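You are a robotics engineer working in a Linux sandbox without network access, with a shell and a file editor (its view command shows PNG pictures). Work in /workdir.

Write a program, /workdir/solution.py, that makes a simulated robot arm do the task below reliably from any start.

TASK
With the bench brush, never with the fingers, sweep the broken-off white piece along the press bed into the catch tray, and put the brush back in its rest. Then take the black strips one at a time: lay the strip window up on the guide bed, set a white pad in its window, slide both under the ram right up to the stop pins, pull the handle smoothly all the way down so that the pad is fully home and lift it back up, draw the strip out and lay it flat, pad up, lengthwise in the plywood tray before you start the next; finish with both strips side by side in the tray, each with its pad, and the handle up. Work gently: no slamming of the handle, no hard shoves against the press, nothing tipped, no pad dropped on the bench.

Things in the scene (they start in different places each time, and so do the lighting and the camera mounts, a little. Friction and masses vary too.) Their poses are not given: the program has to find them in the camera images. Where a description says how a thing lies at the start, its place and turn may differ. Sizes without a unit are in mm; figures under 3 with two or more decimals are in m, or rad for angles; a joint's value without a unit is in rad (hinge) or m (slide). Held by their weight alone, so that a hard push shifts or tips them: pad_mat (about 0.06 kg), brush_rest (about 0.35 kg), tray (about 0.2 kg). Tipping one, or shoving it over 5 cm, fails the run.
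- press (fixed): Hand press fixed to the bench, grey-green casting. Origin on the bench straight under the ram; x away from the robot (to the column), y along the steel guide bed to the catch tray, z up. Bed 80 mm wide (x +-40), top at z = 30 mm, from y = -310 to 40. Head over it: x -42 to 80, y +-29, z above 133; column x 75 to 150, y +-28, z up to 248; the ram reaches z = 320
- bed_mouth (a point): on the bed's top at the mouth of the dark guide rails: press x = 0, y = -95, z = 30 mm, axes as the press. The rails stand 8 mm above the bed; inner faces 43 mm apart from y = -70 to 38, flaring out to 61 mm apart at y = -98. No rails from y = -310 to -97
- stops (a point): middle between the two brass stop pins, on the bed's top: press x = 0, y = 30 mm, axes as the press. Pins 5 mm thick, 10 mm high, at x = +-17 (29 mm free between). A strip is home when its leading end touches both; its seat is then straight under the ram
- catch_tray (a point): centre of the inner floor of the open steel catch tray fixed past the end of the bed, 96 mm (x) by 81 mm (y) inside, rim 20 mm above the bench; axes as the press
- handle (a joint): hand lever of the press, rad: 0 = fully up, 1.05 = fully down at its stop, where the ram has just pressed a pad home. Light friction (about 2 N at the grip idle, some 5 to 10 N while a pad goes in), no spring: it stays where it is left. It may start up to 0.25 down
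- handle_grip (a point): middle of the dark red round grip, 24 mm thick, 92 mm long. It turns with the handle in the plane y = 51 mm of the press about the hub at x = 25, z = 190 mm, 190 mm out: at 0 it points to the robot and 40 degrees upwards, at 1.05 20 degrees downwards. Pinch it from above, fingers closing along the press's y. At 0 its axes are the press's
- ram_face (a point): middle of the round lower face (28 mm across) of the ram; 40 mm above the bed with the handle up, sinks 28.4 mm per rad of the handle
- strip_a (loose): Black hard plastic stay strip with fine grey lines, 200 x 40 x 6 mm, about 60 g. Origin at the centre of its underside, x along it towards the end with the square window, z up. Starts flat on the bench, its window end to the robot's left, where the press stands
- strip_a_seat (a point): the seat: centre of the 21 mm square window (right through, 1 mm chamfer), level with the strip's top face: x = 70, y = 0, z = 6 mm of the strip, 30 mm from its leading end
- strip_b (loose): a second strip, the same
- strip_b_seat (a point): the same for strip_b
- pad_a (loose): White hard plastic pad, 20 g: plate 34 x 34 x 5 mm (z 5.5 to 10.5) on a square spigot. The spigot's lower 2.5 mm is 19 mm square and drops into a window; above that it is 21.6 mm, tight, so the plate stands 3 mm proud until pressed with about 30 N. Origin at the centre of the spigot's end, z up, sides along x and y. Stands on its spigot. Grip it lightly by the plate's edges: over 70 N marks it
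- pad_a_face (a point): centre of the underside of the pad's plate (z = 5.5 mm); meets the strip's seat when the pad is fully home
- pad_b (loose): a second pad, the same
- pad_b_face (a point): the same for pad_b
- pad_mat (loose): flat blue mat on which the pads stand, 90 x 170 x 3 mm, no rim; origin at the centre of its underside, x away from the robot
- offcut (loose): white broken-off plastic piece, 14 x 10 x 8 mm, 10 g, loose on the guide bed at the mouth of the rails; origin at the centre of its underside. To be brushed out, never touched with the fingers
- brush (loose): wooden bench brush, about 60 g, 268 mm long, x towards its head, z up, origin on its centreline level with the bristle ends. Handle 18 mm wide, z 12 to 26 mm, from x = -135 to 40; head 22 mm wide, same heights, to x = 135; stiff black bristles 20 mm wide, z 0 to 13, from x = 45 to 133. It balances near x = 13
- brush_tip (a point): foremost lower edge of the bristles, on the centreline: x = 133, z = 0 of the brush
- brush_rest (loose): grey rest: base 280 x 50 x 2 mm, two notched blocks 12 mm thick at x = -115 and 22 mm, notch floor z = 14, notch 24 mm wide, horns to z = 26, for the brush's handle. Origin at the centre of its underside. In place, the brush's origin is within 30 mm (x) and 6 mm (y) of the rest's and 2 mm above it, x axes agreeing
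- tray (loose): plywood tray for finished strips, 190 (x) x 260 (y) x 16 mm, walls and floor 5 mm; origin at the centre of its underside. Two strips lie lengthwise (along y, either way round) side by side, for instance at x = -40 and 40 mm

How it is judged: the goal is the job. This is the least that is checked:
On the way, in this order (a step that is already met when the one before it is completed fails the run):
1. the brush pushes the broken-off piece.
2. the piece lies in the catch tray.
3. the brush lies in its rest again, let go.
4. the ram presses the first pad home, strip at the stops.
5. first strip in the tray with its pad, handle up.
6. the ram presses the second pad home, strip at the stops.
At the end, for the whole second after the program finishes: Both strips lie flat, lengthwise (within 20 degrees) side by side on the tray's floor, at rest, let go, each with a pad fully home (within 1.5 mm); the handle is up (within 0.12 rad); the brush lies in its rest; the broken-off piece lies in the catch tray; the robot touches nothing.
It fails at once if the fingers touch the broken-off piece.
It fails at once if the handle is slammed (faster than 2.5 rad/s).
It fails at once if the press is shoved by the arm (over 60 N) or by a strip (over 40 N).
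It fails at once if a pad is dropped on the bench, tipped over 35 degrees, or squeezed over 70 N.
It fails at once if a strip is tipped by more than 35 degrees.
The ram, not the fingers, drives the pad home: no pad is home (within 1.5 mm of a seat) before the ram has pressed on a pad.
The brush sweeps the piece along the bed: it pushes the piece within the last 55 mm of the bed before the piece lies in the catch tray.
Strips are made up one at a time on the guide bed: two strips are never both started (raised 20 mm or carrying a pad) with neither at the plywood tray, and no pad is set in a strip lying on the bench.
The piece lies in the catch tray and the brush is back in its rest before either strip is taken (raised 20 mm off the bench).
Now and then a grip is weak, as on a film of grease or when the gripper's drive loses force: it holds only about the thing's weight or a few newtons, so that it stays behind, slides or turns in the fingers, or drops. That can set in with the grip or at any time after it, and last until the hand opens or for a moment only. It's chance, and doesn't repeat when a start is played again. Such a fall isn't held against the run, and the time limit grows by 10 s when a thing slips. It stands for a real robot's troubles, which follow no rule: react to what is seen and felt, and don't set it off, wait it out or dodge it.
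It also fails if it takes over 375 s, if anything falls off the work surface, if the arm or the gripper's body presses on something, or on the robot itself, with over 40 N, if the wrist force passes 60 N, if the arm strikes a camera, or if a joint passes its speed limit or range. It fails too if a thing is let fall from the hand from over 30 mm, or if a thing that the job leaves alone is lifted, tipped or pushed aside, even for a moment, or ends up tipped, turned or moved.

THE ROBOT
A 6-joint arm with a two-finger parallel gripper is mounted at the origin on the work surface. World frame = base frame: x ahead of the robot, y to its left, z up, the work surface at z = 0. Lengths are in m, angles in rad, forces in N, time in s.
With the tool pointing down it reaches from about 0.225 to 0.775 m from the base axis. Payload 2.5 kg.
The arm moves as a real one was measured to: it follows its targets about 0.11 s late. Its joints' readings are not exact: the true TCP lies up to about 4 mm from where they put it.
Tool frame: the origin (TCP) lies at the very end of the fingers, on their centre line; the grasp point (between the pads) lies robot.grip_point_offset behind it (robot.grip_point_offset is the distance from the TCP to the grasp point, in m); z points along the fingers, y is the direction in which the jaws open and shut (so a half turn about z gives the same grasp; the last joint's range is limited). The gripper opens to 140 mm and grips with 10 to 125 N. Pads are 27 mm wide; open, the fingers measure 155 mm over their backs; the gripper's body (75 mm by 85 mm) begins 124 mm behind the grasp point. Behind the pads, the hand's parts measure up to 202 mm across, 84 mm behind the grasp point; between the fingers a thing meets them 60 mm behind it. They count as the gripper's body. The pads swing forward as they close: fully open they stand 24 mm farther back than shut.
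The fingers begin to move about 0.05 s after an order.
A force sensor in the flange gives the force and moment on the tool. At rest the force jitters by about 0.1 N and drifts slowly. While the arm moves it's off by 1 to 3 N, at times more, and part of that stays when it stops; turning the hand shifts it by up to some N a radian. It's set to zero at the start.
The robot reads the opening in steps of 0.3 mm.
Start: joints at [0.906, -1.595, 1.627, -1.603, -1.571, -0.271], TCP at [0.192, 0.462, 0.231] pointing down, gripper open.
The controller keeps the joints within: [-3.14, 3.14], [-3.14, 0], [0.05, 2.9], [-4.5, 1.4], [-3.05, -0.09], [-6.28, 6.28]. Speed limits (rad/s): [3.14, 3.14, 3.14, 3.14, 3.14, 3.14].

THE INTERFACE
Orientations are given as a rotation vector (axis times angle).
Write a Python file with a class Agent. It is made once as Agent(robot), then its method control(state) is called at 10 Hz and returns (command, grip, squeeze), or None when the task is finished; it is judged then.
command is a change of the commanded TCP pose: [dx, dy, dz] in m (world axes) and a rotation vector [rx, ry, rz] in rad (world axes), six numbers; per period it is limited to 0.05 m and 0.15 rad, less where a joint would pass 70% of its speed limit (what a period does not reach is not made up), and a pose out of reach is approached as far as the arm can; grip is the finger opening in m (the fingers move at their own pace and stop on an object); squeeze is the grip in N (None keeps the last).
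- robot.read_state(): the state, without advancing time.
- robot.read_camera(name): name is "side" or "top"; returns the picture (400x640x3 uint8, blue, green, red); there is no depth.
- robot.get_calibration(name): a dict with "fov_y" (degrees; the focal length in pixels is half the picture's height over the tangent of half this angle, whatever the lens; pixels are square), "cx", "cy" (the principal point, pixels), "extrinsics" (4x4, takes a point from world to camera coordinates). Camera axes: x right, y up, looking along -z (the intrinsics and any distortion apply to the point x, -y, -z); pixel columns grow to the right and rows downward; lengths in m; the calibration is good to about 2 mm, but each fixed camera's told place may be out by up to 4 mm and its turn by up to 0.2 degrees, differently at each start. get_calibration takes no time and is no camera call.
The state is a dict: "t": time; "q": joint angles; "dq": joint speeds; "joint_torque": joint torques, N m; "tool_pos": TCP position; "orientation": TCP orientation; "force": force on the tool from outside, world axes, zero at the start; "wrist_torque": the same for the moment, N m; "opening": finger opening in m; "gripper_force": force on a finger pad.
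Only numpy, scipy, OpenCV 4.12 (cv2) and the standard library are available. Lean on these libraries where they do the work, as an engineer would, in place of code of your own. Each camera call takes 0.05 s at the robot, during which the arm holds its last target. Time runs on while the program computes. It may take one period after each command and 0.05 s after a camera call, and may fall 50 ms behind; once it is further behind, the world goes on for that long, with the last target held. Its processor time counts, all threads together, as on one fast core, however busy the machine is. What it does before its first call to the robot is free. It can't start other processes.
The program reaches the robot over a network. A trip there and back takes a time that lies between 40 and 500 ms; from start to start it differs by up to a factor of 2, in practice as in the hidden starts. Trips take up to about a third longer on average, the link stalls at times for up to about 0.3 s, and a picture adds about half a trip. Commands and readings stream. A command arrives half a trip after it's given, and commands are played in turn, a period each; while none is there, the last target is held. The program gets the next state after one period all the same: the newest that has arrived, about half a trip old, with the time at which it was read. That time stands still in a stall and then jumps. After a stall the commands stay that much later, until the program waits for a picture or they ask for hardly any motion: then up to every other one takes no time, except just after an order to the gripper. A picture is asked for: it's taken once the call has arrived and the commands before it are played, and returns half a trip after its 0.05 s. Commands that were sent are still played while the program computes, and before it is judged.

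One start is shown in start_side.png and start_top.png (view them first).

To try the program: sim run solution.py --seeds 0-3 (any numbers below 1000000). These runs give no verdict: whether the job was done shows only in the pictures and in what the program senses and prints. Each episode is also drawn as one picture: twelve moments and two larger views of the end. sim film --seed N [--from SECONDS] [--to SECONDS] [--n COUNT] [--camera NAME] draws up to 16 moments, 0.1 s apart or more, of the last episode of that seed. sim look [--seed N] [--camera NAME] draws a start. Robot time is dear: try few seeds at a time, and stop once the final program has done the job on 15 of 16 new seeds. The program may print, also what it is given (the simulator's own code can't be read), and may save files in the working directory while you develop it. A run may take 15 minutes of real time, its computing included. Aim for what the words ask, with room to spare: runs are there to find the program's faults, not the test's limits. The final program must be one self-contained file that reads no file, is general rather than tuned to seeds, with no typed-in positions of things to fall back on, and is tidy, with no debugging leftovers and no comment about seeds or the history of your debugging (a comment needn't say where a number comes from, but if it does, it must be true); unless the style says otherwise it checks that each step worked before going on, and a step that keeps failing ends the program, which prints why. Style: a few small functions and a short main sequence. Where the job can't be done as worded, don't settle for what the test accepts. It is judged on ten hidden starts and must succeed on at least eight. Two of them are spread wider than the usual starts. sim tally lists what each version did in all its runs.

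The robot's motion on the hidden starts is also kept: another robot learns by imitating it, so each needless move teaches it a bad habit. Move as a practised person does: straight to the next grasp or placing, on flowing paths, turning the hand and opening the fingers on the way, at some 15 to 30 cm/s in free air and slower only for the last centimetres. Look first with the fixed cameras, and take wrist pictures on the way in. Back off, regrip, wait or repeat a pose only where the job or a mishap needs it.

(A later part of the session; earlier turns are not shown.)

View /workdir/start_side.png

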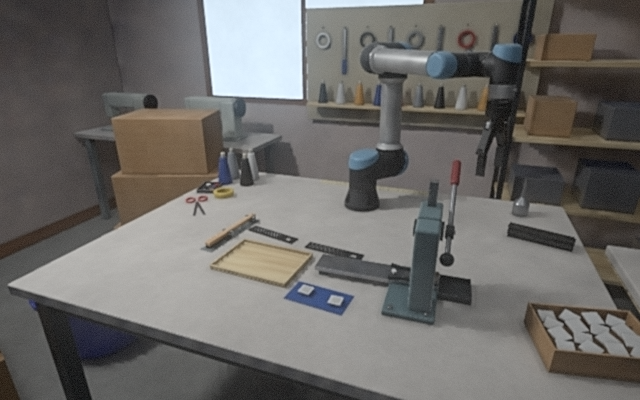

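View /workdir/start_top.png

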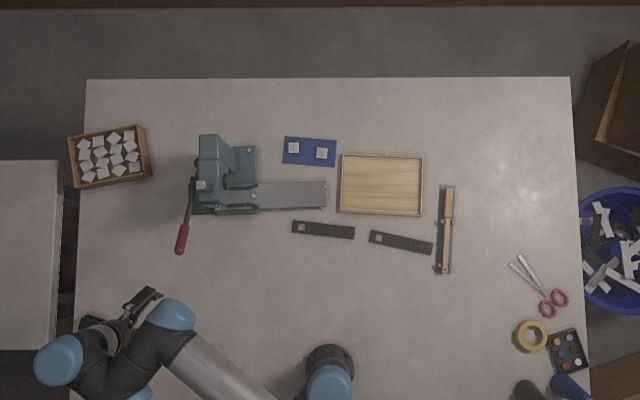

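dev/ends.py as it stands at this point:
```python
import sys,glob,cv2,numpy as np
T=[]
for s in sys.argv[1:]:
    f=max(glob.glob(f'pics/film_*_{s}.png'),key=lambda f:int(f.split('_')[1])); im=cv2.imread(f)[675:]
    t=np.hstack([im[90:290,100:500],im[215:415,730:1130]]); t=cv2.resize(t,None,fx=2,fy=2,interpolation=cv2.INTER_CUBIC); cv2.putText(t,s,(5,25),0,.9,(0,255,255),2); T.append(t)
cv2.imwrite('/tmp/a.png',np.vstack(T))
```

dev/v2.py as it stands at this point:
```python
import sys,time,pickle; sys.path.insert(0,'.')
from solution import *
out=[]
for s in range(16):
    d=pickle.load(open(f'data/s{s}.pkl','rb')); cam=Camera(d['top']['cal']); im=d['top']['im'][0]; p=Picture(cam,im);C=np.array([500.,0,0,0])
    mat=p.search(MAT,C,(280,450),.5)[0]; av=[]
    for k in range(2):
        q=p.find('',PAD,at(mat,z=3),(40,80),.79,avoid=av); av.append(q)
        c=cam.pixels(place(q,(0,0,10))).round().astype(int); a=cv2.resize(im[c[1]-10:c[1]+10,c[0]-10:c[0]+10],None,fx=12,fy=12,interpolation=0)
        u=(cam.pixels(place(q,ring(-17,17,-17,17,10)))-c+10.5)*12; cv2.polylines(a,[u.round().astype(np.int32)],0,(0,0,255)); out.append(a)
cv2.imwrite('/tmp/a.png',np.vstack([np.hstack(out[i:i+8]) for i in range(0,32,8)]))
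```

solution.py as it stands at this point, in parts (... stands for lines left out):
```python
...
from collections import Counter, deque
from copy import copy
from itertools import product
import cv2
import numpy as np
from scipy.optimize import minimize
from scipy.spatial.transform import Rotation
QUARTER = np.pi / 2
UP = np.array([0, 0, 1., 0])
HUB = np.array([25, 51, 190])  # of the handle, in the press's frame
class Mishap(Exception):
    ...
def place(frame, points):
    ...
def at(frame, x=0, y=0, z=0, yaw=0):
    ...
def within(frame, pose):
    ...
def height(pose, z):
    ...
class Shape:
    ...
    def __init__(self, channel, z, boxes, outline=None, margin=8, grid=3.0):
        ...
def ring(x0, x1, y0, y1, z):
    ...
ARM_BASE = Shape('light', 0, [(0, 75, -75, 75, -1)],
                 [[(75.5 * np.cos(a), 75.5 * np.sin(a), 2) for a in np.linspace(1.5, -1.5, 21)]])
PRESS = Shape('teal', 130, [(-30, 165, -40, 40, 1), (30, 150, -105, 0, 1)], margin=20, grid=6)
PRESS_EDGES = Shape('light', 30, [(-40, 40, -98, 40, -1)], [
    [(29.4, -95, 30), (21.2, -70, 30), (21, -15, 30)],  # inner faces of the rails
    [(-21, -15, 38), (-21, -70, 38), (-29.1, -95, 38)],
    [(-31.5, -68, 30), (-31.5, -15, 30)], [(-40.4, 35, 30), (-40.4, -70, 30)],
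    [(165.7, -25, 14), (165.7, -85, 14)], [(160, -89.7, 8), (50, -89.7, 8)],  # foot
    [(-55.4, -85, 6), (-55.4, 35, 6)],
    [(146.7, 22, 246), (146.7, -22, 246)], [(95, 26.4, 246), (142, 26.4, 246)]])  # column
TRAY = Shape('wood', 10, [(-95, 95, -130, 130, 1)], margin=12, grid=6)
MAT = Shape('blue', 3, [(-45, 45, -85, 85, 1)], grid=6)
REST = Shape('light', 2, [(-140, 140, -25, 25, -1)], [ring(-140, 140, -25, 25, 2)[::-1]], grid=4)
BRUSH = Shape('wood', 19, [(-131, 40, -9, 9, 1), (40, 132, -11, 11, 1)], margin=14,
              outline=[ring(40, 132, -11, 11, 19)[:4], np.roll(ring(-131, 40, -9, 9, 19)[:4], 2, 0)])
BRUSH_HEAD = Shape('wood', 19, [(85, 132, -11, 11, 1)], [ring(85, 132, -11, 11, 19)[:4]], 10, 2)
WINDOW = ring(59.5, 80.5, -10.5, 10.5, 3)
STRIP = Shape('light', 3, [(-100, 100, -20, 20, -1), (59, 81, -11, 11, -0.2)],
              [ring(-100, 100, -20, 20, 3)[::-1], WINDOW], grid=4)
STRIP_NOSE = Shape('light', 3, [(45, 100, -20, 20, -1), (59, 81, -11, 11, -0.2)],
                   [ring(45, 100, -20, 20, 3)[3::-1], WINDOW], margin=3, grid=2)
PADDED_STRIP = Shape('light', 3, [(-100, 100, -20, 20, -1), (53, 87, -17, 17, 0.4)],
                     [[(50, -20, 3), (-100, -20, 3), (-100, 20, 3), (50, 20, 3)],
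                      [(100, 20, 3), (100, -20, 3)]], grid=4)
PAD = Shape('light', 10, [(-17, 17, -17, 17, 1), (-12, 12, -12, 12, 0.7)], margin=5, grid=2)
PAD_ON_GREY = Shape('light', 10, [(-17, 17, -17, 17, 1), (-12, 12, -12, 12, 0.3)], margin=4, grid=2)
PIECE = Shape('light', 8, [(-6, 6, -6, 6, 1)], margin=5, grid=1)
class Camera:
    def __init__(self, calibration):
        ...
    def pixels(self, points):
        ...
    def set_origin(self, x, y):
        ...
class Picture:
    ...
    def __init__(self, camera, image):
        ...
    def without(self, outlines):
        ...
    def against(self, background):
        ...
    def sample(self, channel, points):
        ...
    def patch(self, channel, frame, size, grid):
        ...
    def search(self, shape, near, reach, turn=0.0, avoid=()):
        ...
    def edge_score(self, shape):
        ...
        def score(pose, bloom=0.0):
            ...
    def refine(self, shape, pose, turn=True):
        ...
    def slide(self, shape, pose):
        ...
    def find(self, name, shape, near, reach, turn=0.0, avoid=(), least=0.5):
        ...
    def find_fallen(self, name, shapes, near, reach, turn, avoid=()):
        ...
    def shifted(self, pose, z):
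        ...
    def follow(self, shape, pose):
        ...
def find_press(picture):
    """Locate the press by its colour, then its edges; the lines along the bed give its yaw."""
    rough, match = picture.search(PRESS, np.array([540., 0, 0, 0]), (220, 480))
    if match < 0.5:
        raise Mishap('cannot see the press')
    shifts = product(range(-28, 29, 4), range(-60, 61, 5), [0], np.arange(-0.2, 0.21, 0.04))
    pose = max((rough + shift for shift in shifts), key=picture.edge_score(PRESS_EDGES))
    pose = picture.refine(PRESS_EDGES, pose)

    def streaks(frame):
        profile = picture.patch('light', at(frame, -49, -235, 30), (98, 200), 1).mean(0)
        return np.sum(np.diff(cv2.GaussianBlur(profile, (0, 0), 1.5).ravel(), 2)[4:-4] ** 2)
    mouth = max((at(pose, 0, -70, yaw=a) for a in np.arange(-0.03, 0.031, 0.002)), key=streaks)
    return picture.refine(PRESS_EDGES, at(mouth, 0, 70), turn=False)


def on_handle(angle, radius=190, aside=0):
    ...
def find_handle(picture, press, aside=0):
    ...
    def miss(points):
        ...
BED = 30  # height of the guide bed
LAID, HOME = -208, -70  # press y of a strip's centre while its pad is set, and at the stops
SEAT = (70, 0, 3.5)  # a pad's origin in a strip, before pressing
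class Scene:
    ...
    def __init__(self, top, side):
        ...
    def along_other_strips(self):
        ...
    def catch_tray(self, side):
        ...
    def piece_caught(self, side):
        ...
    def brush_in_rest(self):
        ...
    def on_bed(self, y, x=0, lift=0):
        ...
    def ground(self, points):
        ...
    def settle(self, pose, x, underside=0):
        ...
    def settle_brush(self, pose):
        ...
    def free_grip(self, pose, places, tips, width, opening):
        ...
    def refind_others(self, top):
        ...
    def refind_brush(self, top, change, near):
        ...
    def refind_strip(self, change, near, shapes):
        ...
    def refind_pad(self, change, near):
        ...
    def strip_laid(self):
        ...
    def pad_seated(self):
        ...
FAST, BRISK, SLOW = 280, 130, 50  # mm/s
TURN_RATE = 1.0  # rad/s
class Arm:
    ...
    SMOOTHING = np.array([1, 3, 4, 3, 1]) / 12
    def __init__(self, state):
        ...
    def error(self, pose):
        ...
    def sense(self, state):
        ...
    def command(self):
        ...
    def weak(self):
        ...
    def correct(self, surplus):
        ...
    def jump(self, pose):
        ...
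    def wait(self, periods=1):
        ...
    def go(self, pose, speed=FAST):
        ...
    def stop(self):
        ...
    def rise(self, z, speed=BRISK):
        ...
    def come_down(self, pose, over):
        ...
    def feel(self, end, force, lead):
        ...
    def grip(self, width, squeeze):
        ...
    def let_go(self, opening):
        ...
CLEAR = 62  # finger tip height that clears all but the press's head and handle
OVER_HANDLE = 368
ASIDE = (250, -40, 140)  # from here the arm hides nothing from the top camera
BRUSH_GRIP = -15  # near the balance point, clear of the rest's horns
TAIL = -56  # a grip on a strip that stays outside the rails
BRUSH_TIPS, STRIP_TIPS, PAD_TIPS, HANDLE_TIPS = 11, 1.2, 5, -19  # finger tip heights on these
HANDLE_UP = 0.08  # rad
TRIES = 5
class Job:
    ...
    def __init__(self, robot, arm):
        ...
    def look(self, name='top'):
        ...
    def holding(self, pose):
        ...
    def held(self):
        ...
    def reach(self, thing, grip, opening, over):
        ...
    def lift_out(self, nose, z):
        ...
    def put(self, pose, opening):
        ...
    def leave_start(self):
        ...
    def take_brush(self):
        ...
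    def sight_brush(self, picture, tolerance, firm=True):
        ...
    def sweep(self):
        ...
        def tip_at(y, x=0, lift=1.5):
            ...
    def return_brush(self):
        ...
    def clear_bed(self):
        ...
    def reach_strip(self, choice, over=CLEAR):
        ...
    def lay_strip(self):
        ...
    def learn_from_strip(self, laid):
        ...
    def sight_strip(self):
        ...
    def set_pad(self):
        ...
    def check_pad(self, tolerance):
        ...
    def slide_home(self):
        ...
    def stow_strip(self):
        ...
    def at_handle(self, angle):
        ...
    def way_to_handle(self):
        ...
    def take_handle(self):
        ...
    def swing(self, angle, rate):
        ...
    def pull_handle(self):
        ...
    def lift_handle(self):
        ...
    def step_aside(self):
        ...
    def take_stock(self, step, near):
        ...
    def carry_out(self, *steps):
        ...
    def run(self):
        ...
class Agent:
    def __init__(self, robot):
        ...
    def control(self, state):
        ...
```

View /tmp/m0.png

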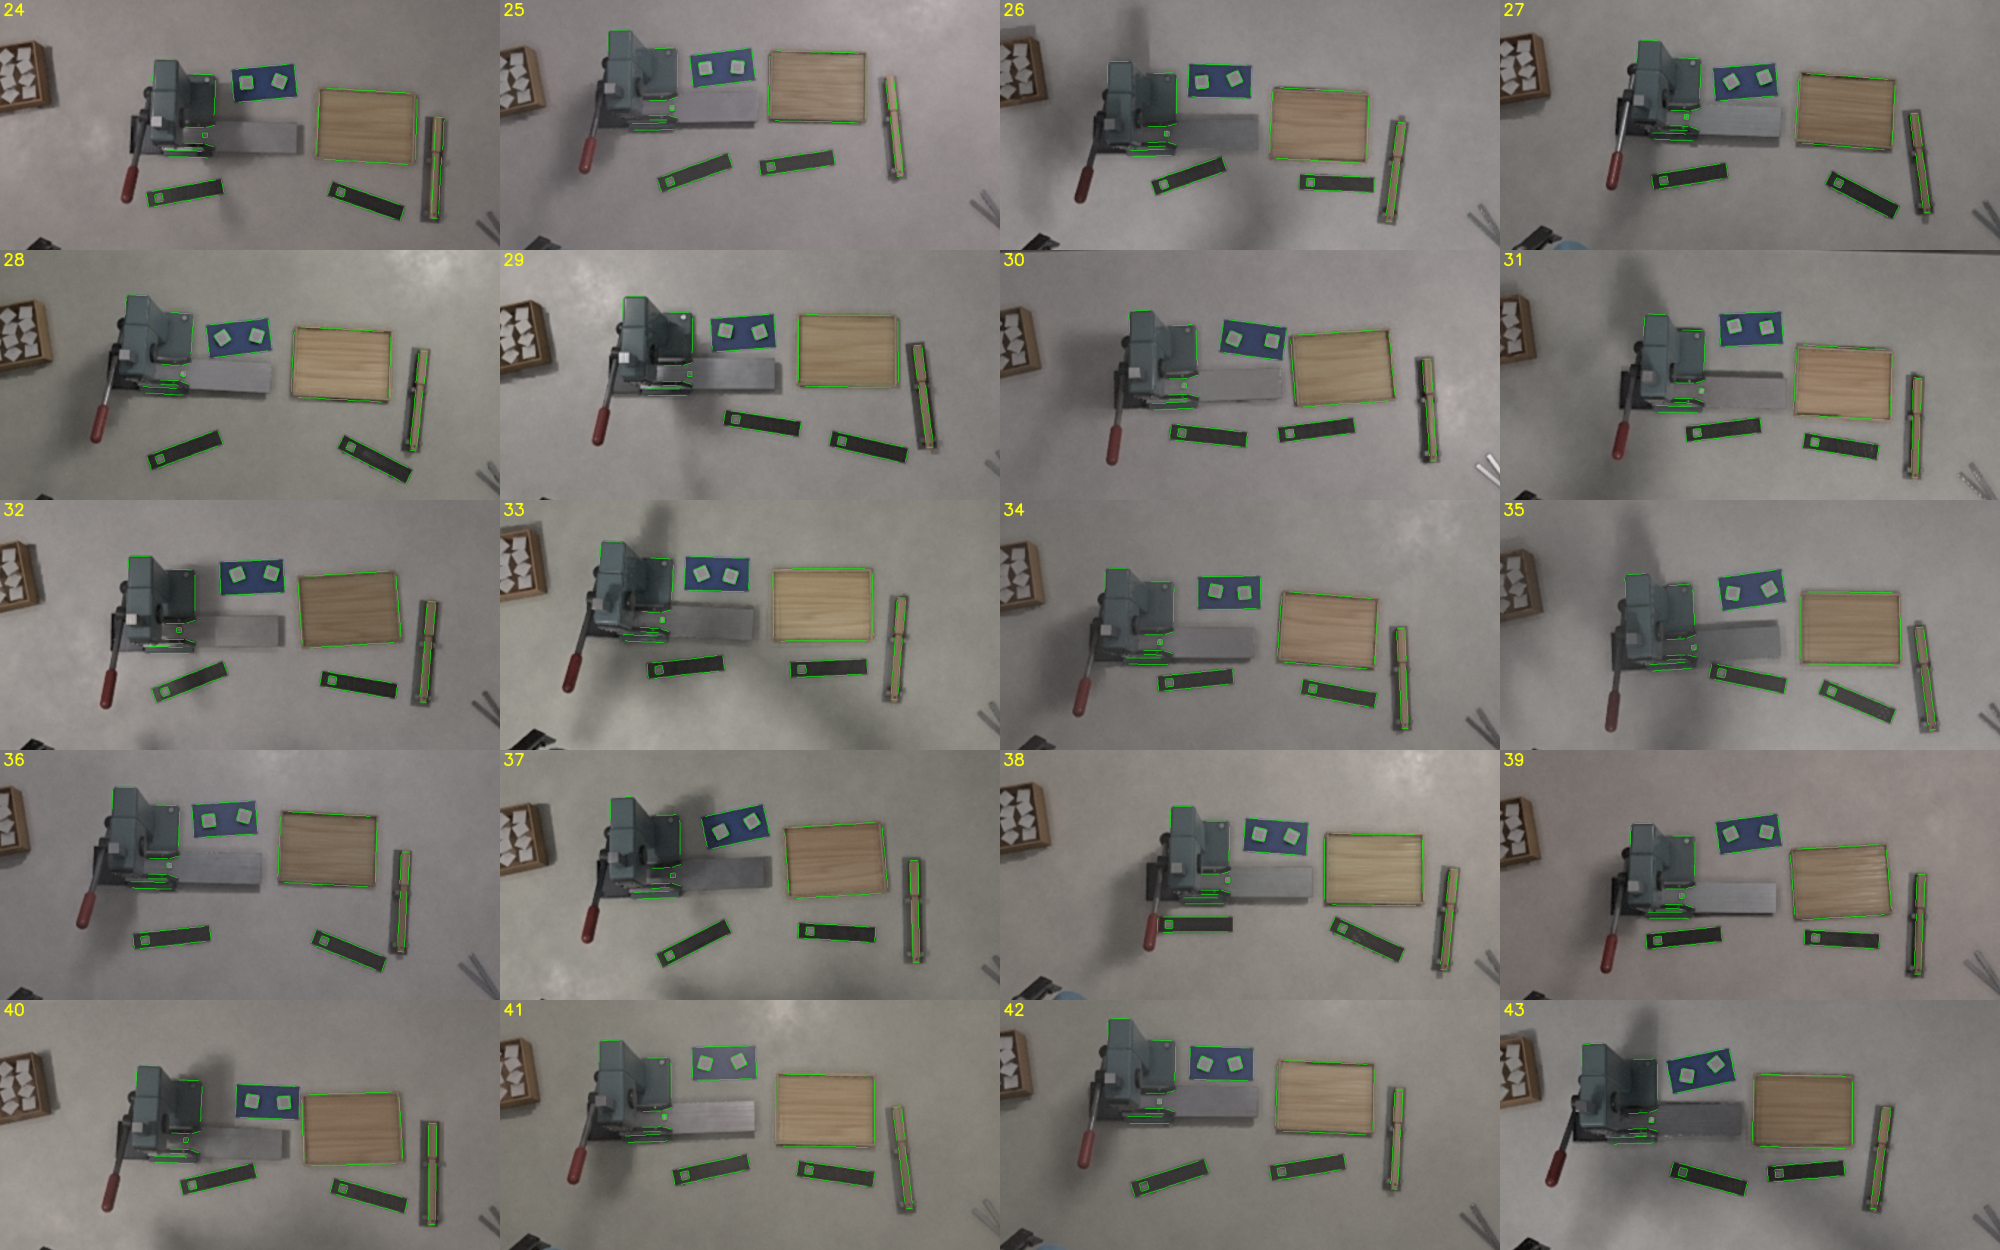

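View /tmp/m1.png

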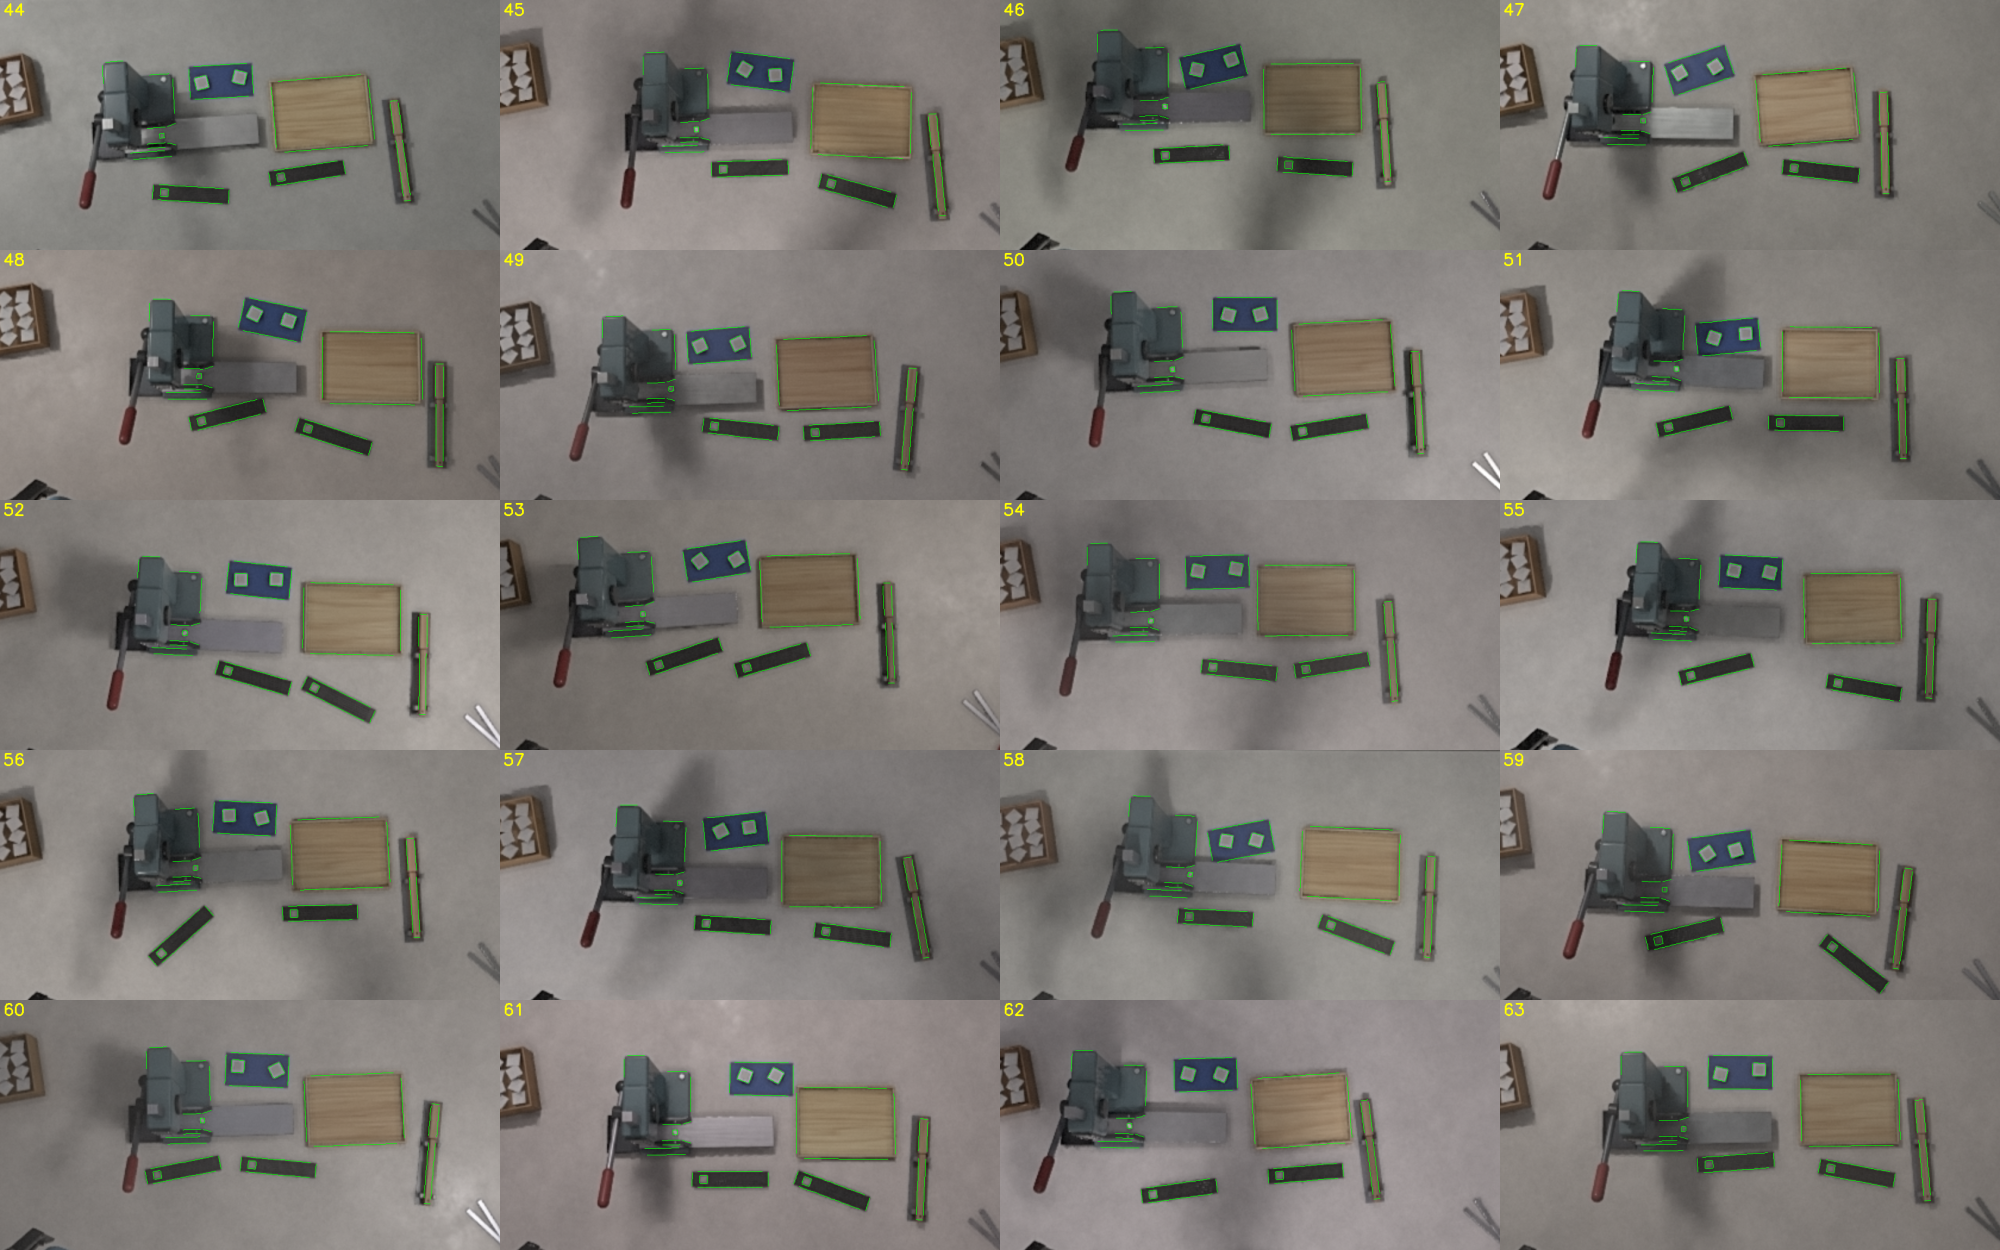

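```bash
cd /workdir && sed -i "s/    if match < 0.5:\n        raise Mishap('cannot see the press')//" solution.py && python3 - <<'E'
s=open('solution.py').read()
a="""    if match < 0.5:
        raise Mishap('cannot see the press')"""
assert a in s
open('solution.py','w').write(s.replace(a,a.replace('0.5','0.4')))
E
cat > /tmp/fg.py <<'E'
import sys,pickle,numpy as np
sys.path.insert(0,'/workdir')
from solution import *
np.set_printoptions(suppress=True,precision=2,linewidth=250)
for s in range(64):
    D=pickle.load(open(f'data/s{s}.pkl','rb'))
    sc=Scene(Picture(Camera(D['top']['cal']),D['top']['im'][0]),Picture(Camera(D['side']['cal']),D['side']['im'][0]))
    o=[]
    for i in range(2):
        st=sc.strips.pop(0)
        try: g=sc.free_grip(st,sorted(range(-88,33,8),key=abs),STRIP_TIPS,40,54); o.append((round(within(st,g)[0]),within(sc.press,g)[:2].round()))
        except Mishap as e: o.append(('NO',within(sc.press,st)))
    try: sc.free_grip(sc.brush,[BRUSH_GRIP],BRUSH_TIPS,18,40)
    except Mishap: print(s,'brush no room')
    if any(a!=0 for a,_ in o) or o[1][1][0]>-95: print(s,o)
E
python3 /tmp/fg.py
```

```text
0 [(0, array([-121., -476.])), (-88, array([-110.,  -87.]))]
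17 [(0, array([-150., -518.])), (0, array([ -91., -139.]))]
24 [(0, array([-157., -496.])), (-72, array([-135.,  -91.]))]
27 [(0, array([-184., -533.])), (-16, array([-148.,  -89.]))]
32 [(0, array([-136., -521.])), (-8, array([-127.,  -87.]))]
35 [(0, array([-168., -500.])), (0, array([ -90., -221.]))]
36 [(0, array([-207., -546.])), (-8, array([-181.,  -89.]))]
38 [(0, array([-148., -454.])), (-88, array([-109.,  -90.]))]
39 [(0, array([-106., -486.])), (-24, array([-104.,  -90.]))]
40 [(0, array([-122., -541.])), (0, array([ -93., -144.]))]
42 [(0, array([-170., -442.])), (-8, array([-196.,  -88.]))]
56 [(0, array([-135., -403.])), (-80, array([-125.,  -91.]))]
60 [(0, array([-126., -266.])), (-80, array([-112.,  -91.]))]
63 [(0, array([-123., -530.])), (0, array([ -89., -213.]))]
```

```bash
cd /workdir && sim run solution.py --seeds 38,56,63,306 | grep -v drawn; python3 dev/ends.py 38 56 63 306
```

View /tmp/a.png

```text
seed 38: ran (84.1 s, 0.9 s of it while the program computed)
  peaks (forces smoothed over 0.04 s; joint_speed as a share of its limit): {'wrist_N': 25.79, 'joint_speed': 0.38}
  printed:
    set_pad: the pad did not drop into the window
seed 56: ran (87.18 s, 0.77 s of it while the program computed)
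  peaks (forces smoothed over 0.04 s; joint_speed as a share of its limit): {'wrist_N': 29.57, 'joint_speed': 0.36}
seed 63: ran (89.48 s, 0.86 s of it while the program computed)
  peaks (forces smoothed over 0.04 s; joint_speed as a share of its limit): {'wrist_N': 22.47, 'joint_speed': 0.37}
  printed:
    slide_home: the strip is not at the stops
seed 306: stopped at 16.40 s: the force at the wrist passed 60 N (16.4 s, 0.72 s of it while the program computed)
  peaks (forces smoothed over 0.04 s; joint_speed as a share of its limit): {'wrist_N': 61.22, 'joint_speed': 0.26}
4 run
```

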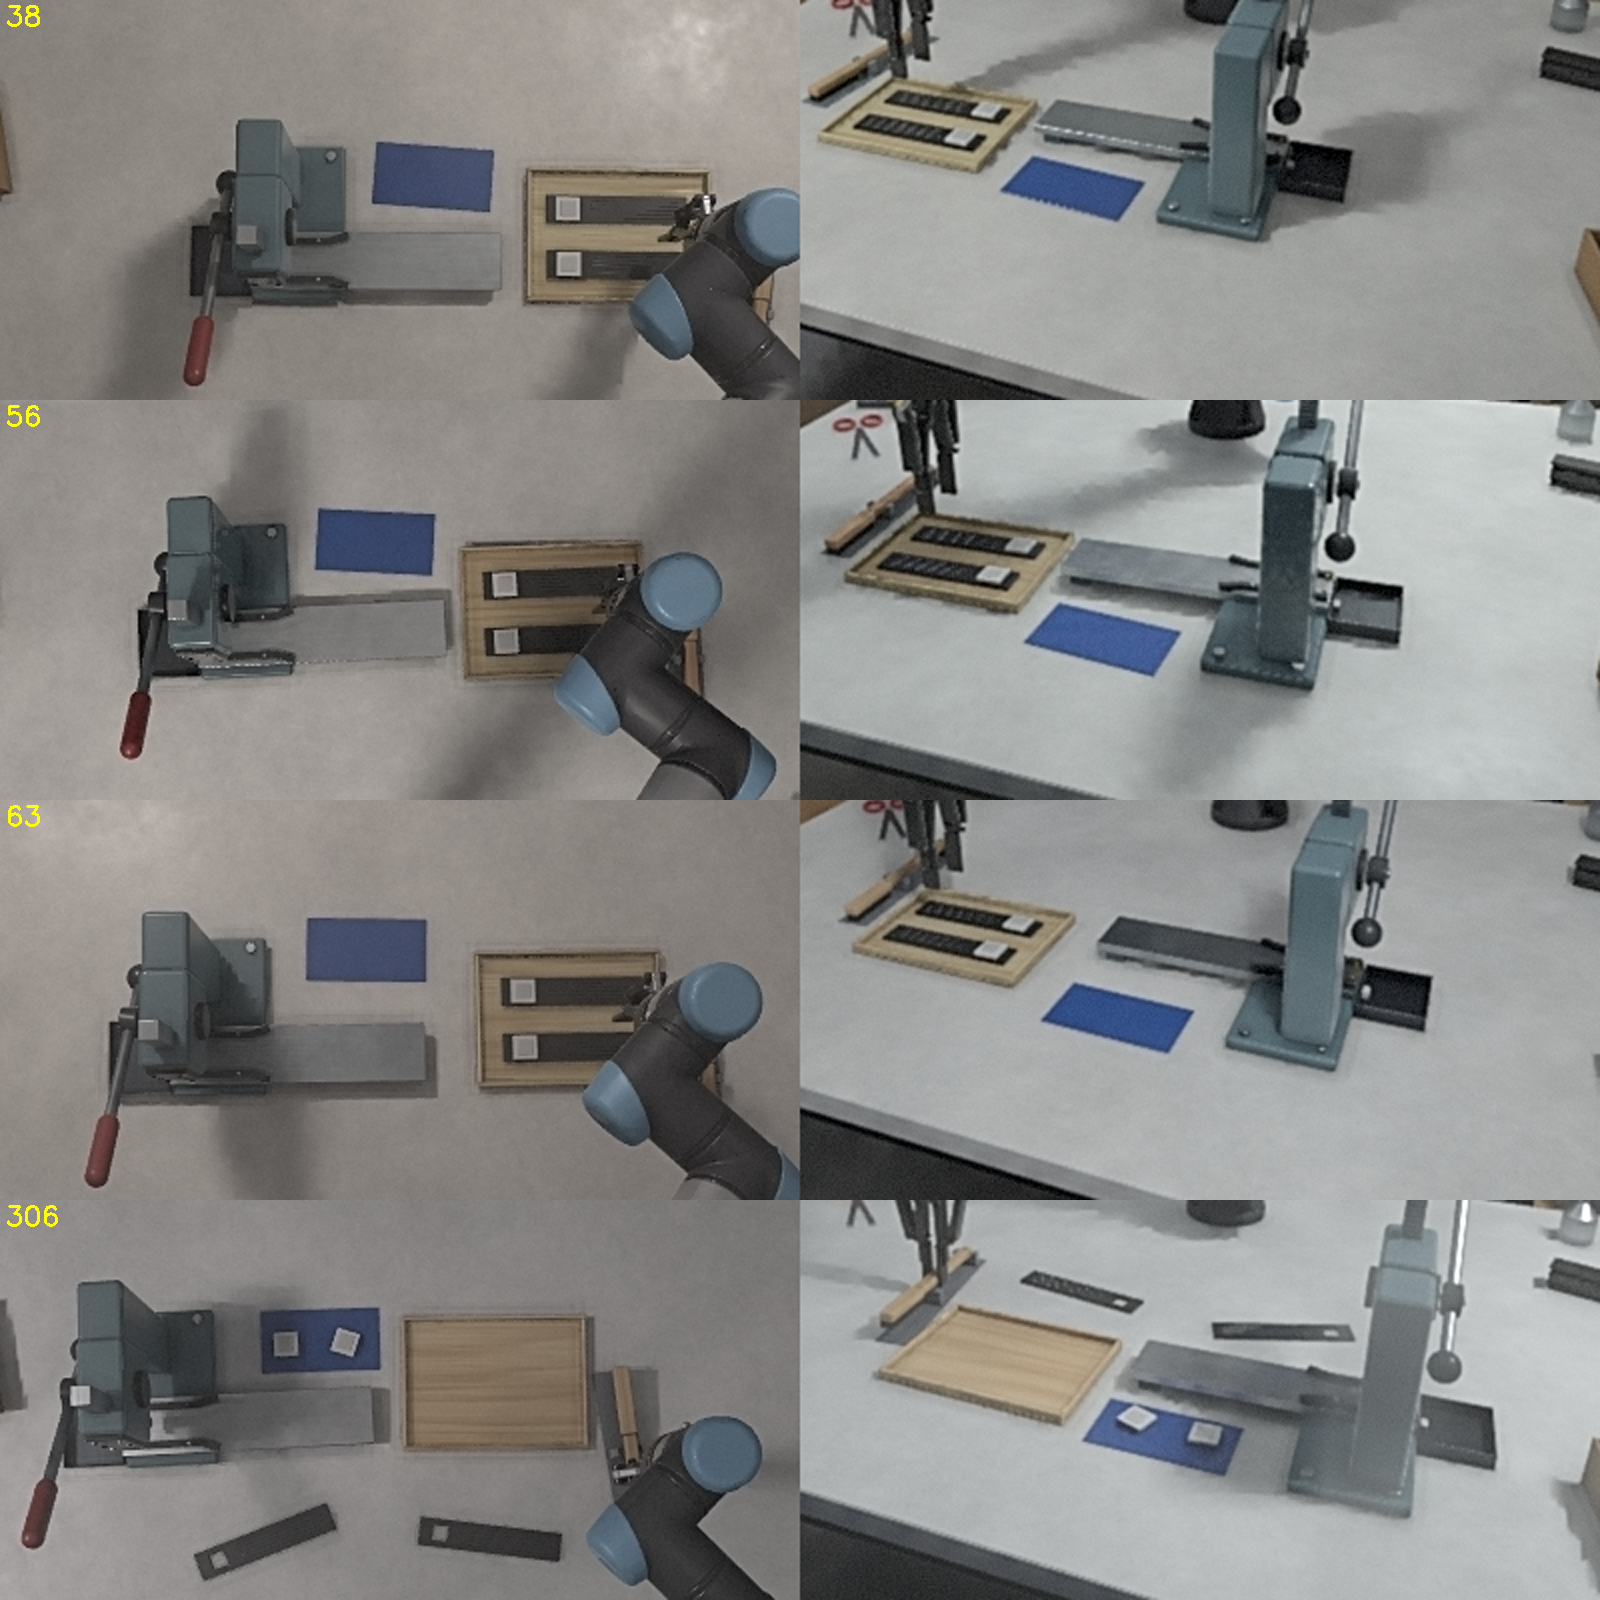

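```bash
cd /workdir && cat > /tmp/v10.py <<'E'
import sys,pickle,numpy as np,cv2,glob
sys.path.insert(0,'/workdir')
import solution as S; sys.modules['program']=S
from solution import *
np.set_printoptions(suppress=True,precision=2,linewidth=200)
def pic(p):
    c=Camera.__new__(Camera); c.matrix=p[3].copy(); return Picture(c,p[2])
T=[]
for f in sorted(glob.glob('data/r[0-9]*.pkl')):
    try: L=pickle.load(open(f,'rb'))
    except Exception: continue
    ts=np.array([r['t'] for r in L['st']])
    ps=[p for p in L['pics'] if len(p)>5 and p[1]=='top' and p[4]=='sweep']
    if len(ps)<2: continue
    sc=pickle.loads(ps[0][5]); b=sc['rest']; P=pic(ps[1]); q,m=P.search(REST,height(b,0),(20,20),.05); q=P.refine(REST,q)
    held=at(b,0,0,44); P0=pic(ps[0]); h,_=P0.search(BRUSH_HEAD,held,(45,20)); h=P0.refine(BRUSH_HEAD,h,turn=False)
    rb=[p for p in L['pics'] if p[4]=='return_brush']; o=''
    if rb: R=pic(rb[0]); o=within(b,R.refine(BRUSH_HEAD,R.search(BRUSH_HEAD,b,(24,14))[0],turn=False))[:2]
    st=pic(L['pics'][0]); st.camera=P.camera; h0=within(b,st.refine(BRUSH_HEAD,b,turn=False))[:2]
    print(f,'m %.2f'%m,'brush in rest',within(q,b)[:2],'yaw %.3f'%(b[3]-q[3]),'head@start',h0,'head held',within(held,h)[:2],'after',o)
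    if '306' in f or '201' in f:
        for PP,sh,ps_ in((st,BRUSH,b),(P0,BRUSH,held),(P,REST,q)):
            u=PP.camera.pixels(place(ps_,(0,0,10))).astype(int); w,hh,k=20,60,8
            t=cv2.resize(PP.image[u[1]-hh:u[1]+hh,u[0]-w:u[0]+w],None,fx=k,fy=k,interpolation=cv2.INTER_CUBIC)
            for x in PP.camera.pixels(place(ps_,sh.points)).reshape(-1,2): cv2.circle(t,tuple(((x-u+(w+.5,hh+.5))*k).astype(int)),1,(0,255,0),-1)
            T.append(t)
cv2.imwrite('/tmp/a.png',np.hstack(T))
E
python3 /tmp/v10.py
```

View /tmp/a.png

```text
data/r0.pkl m 0.74 brush in rest [ 4.14 -0.77] yaw 0.007 head@start [-3.93 -0.47] head held [-4.36  0.14] after [-5.39 -1.57]
data/r1.pkl m 0.91 brush in rest [ 1.35 -0.56] yaw -0.003 head@start [-1.38  0.09] head held [0.54 2.06] after [-1.81 -0.59]
data/r10.pkl m 0.88 brush in rest [ 5.31 -1.43] yaw -0.001 head@start [-4.73  0.14] head held [-6.71 -0.24] after [-5.4  -1.63]
data/r101.pkl m 0.83 brush in rest [ 6.43 -0.01] yaw 0.000 head@start [-1.75  4.1 ] head held [-3.92  2.16] after [-0.71  2.95]
data/r103.pkl m 0.86 brush in rest [-0.15 -0.6 ] yaw -0.003 head@start [-0.19 -0.03] head held [-1.17  0.57] after [-1.25 -1.5 ]
data/r11.pkl m 0.89 brush in rest [ 7.56 -0.76] yaw -0.003 head@start [-3.49 -0.03] head held [-3.37  2.56] after [-5.97 -2.19]
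data/r12.pkl m 0.68 brush in rest [-4.27 -0.82] yaw 0.008 head@start [-3.94 -0.09] head held [-1.13  0.68] after [ 0.32 -0.56]
data/r13.pkl m 0.88 brush in rest [-0.85 -0.74] yaw 0.001 head@start [-0.66 -0.22] head held [-0.58  0.67] after [-0.83 -1.82]
data/r17.pkl m 0.79 brush in rest [-2.51 -0.71] yaw -0.004 head@start [-0.92  0.12] head held [-2.24  1.17] after [-0.52 -1.44]
data/r2.pkl m 0.80 brush in rest [ 5.3  -0.29] yaw -0.002 head@start [-4.99  0.21] head held [-2.95  1.82] after [-6.38 -1.  ]
data/r200.pkl m 0.90 brush in rest [ 5.38 -0.43] yaw 0.001 head@start [-3.72 -0.07] head held [-3.17  0.11] after [-20.87  -0.93]
data/r201.pkl m 0.84 brush in rest [ 0.77 -0.68] yaw -0.000 head@start [-1.8   0.23] head held [-1.67  1.83] after [ 1.18 -1.66]
data/r300.pkl m 0.92 brush in rest [-2.33  0.04] yaw 0.001 head@start [-1.36  0.11] head held [-3.96  1.8 ] after [ 0.51 -2.21]
data/r306.pkl m 0.83 brush in rest [-1.58 -1.35] yaw -0.001 head@start [-1.48  0.03] head held [-2.19  3.38] after 
data/r4.pkl m 0.88 brush in rest [ 3.98 -0.82] yaw 0.004 head@start [-1.92  0.07] head held [-3.88  0.64] after [-3.42 -0.88]
data/r6.pkl m 0.91 brush in rest [ 5.35 -0.55] yaw -0.006 head@start [-1.38  0.13] head held [-1.32  2.67] after [-4.19 -1.6 ]
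data/r7.pkl m 0.88 brush in rest [-2.5  -0.23] yaw 0.003 head@start [-1.81 -0.06] head held [-2.29  2.82] after [-28.66  -3.07]
```

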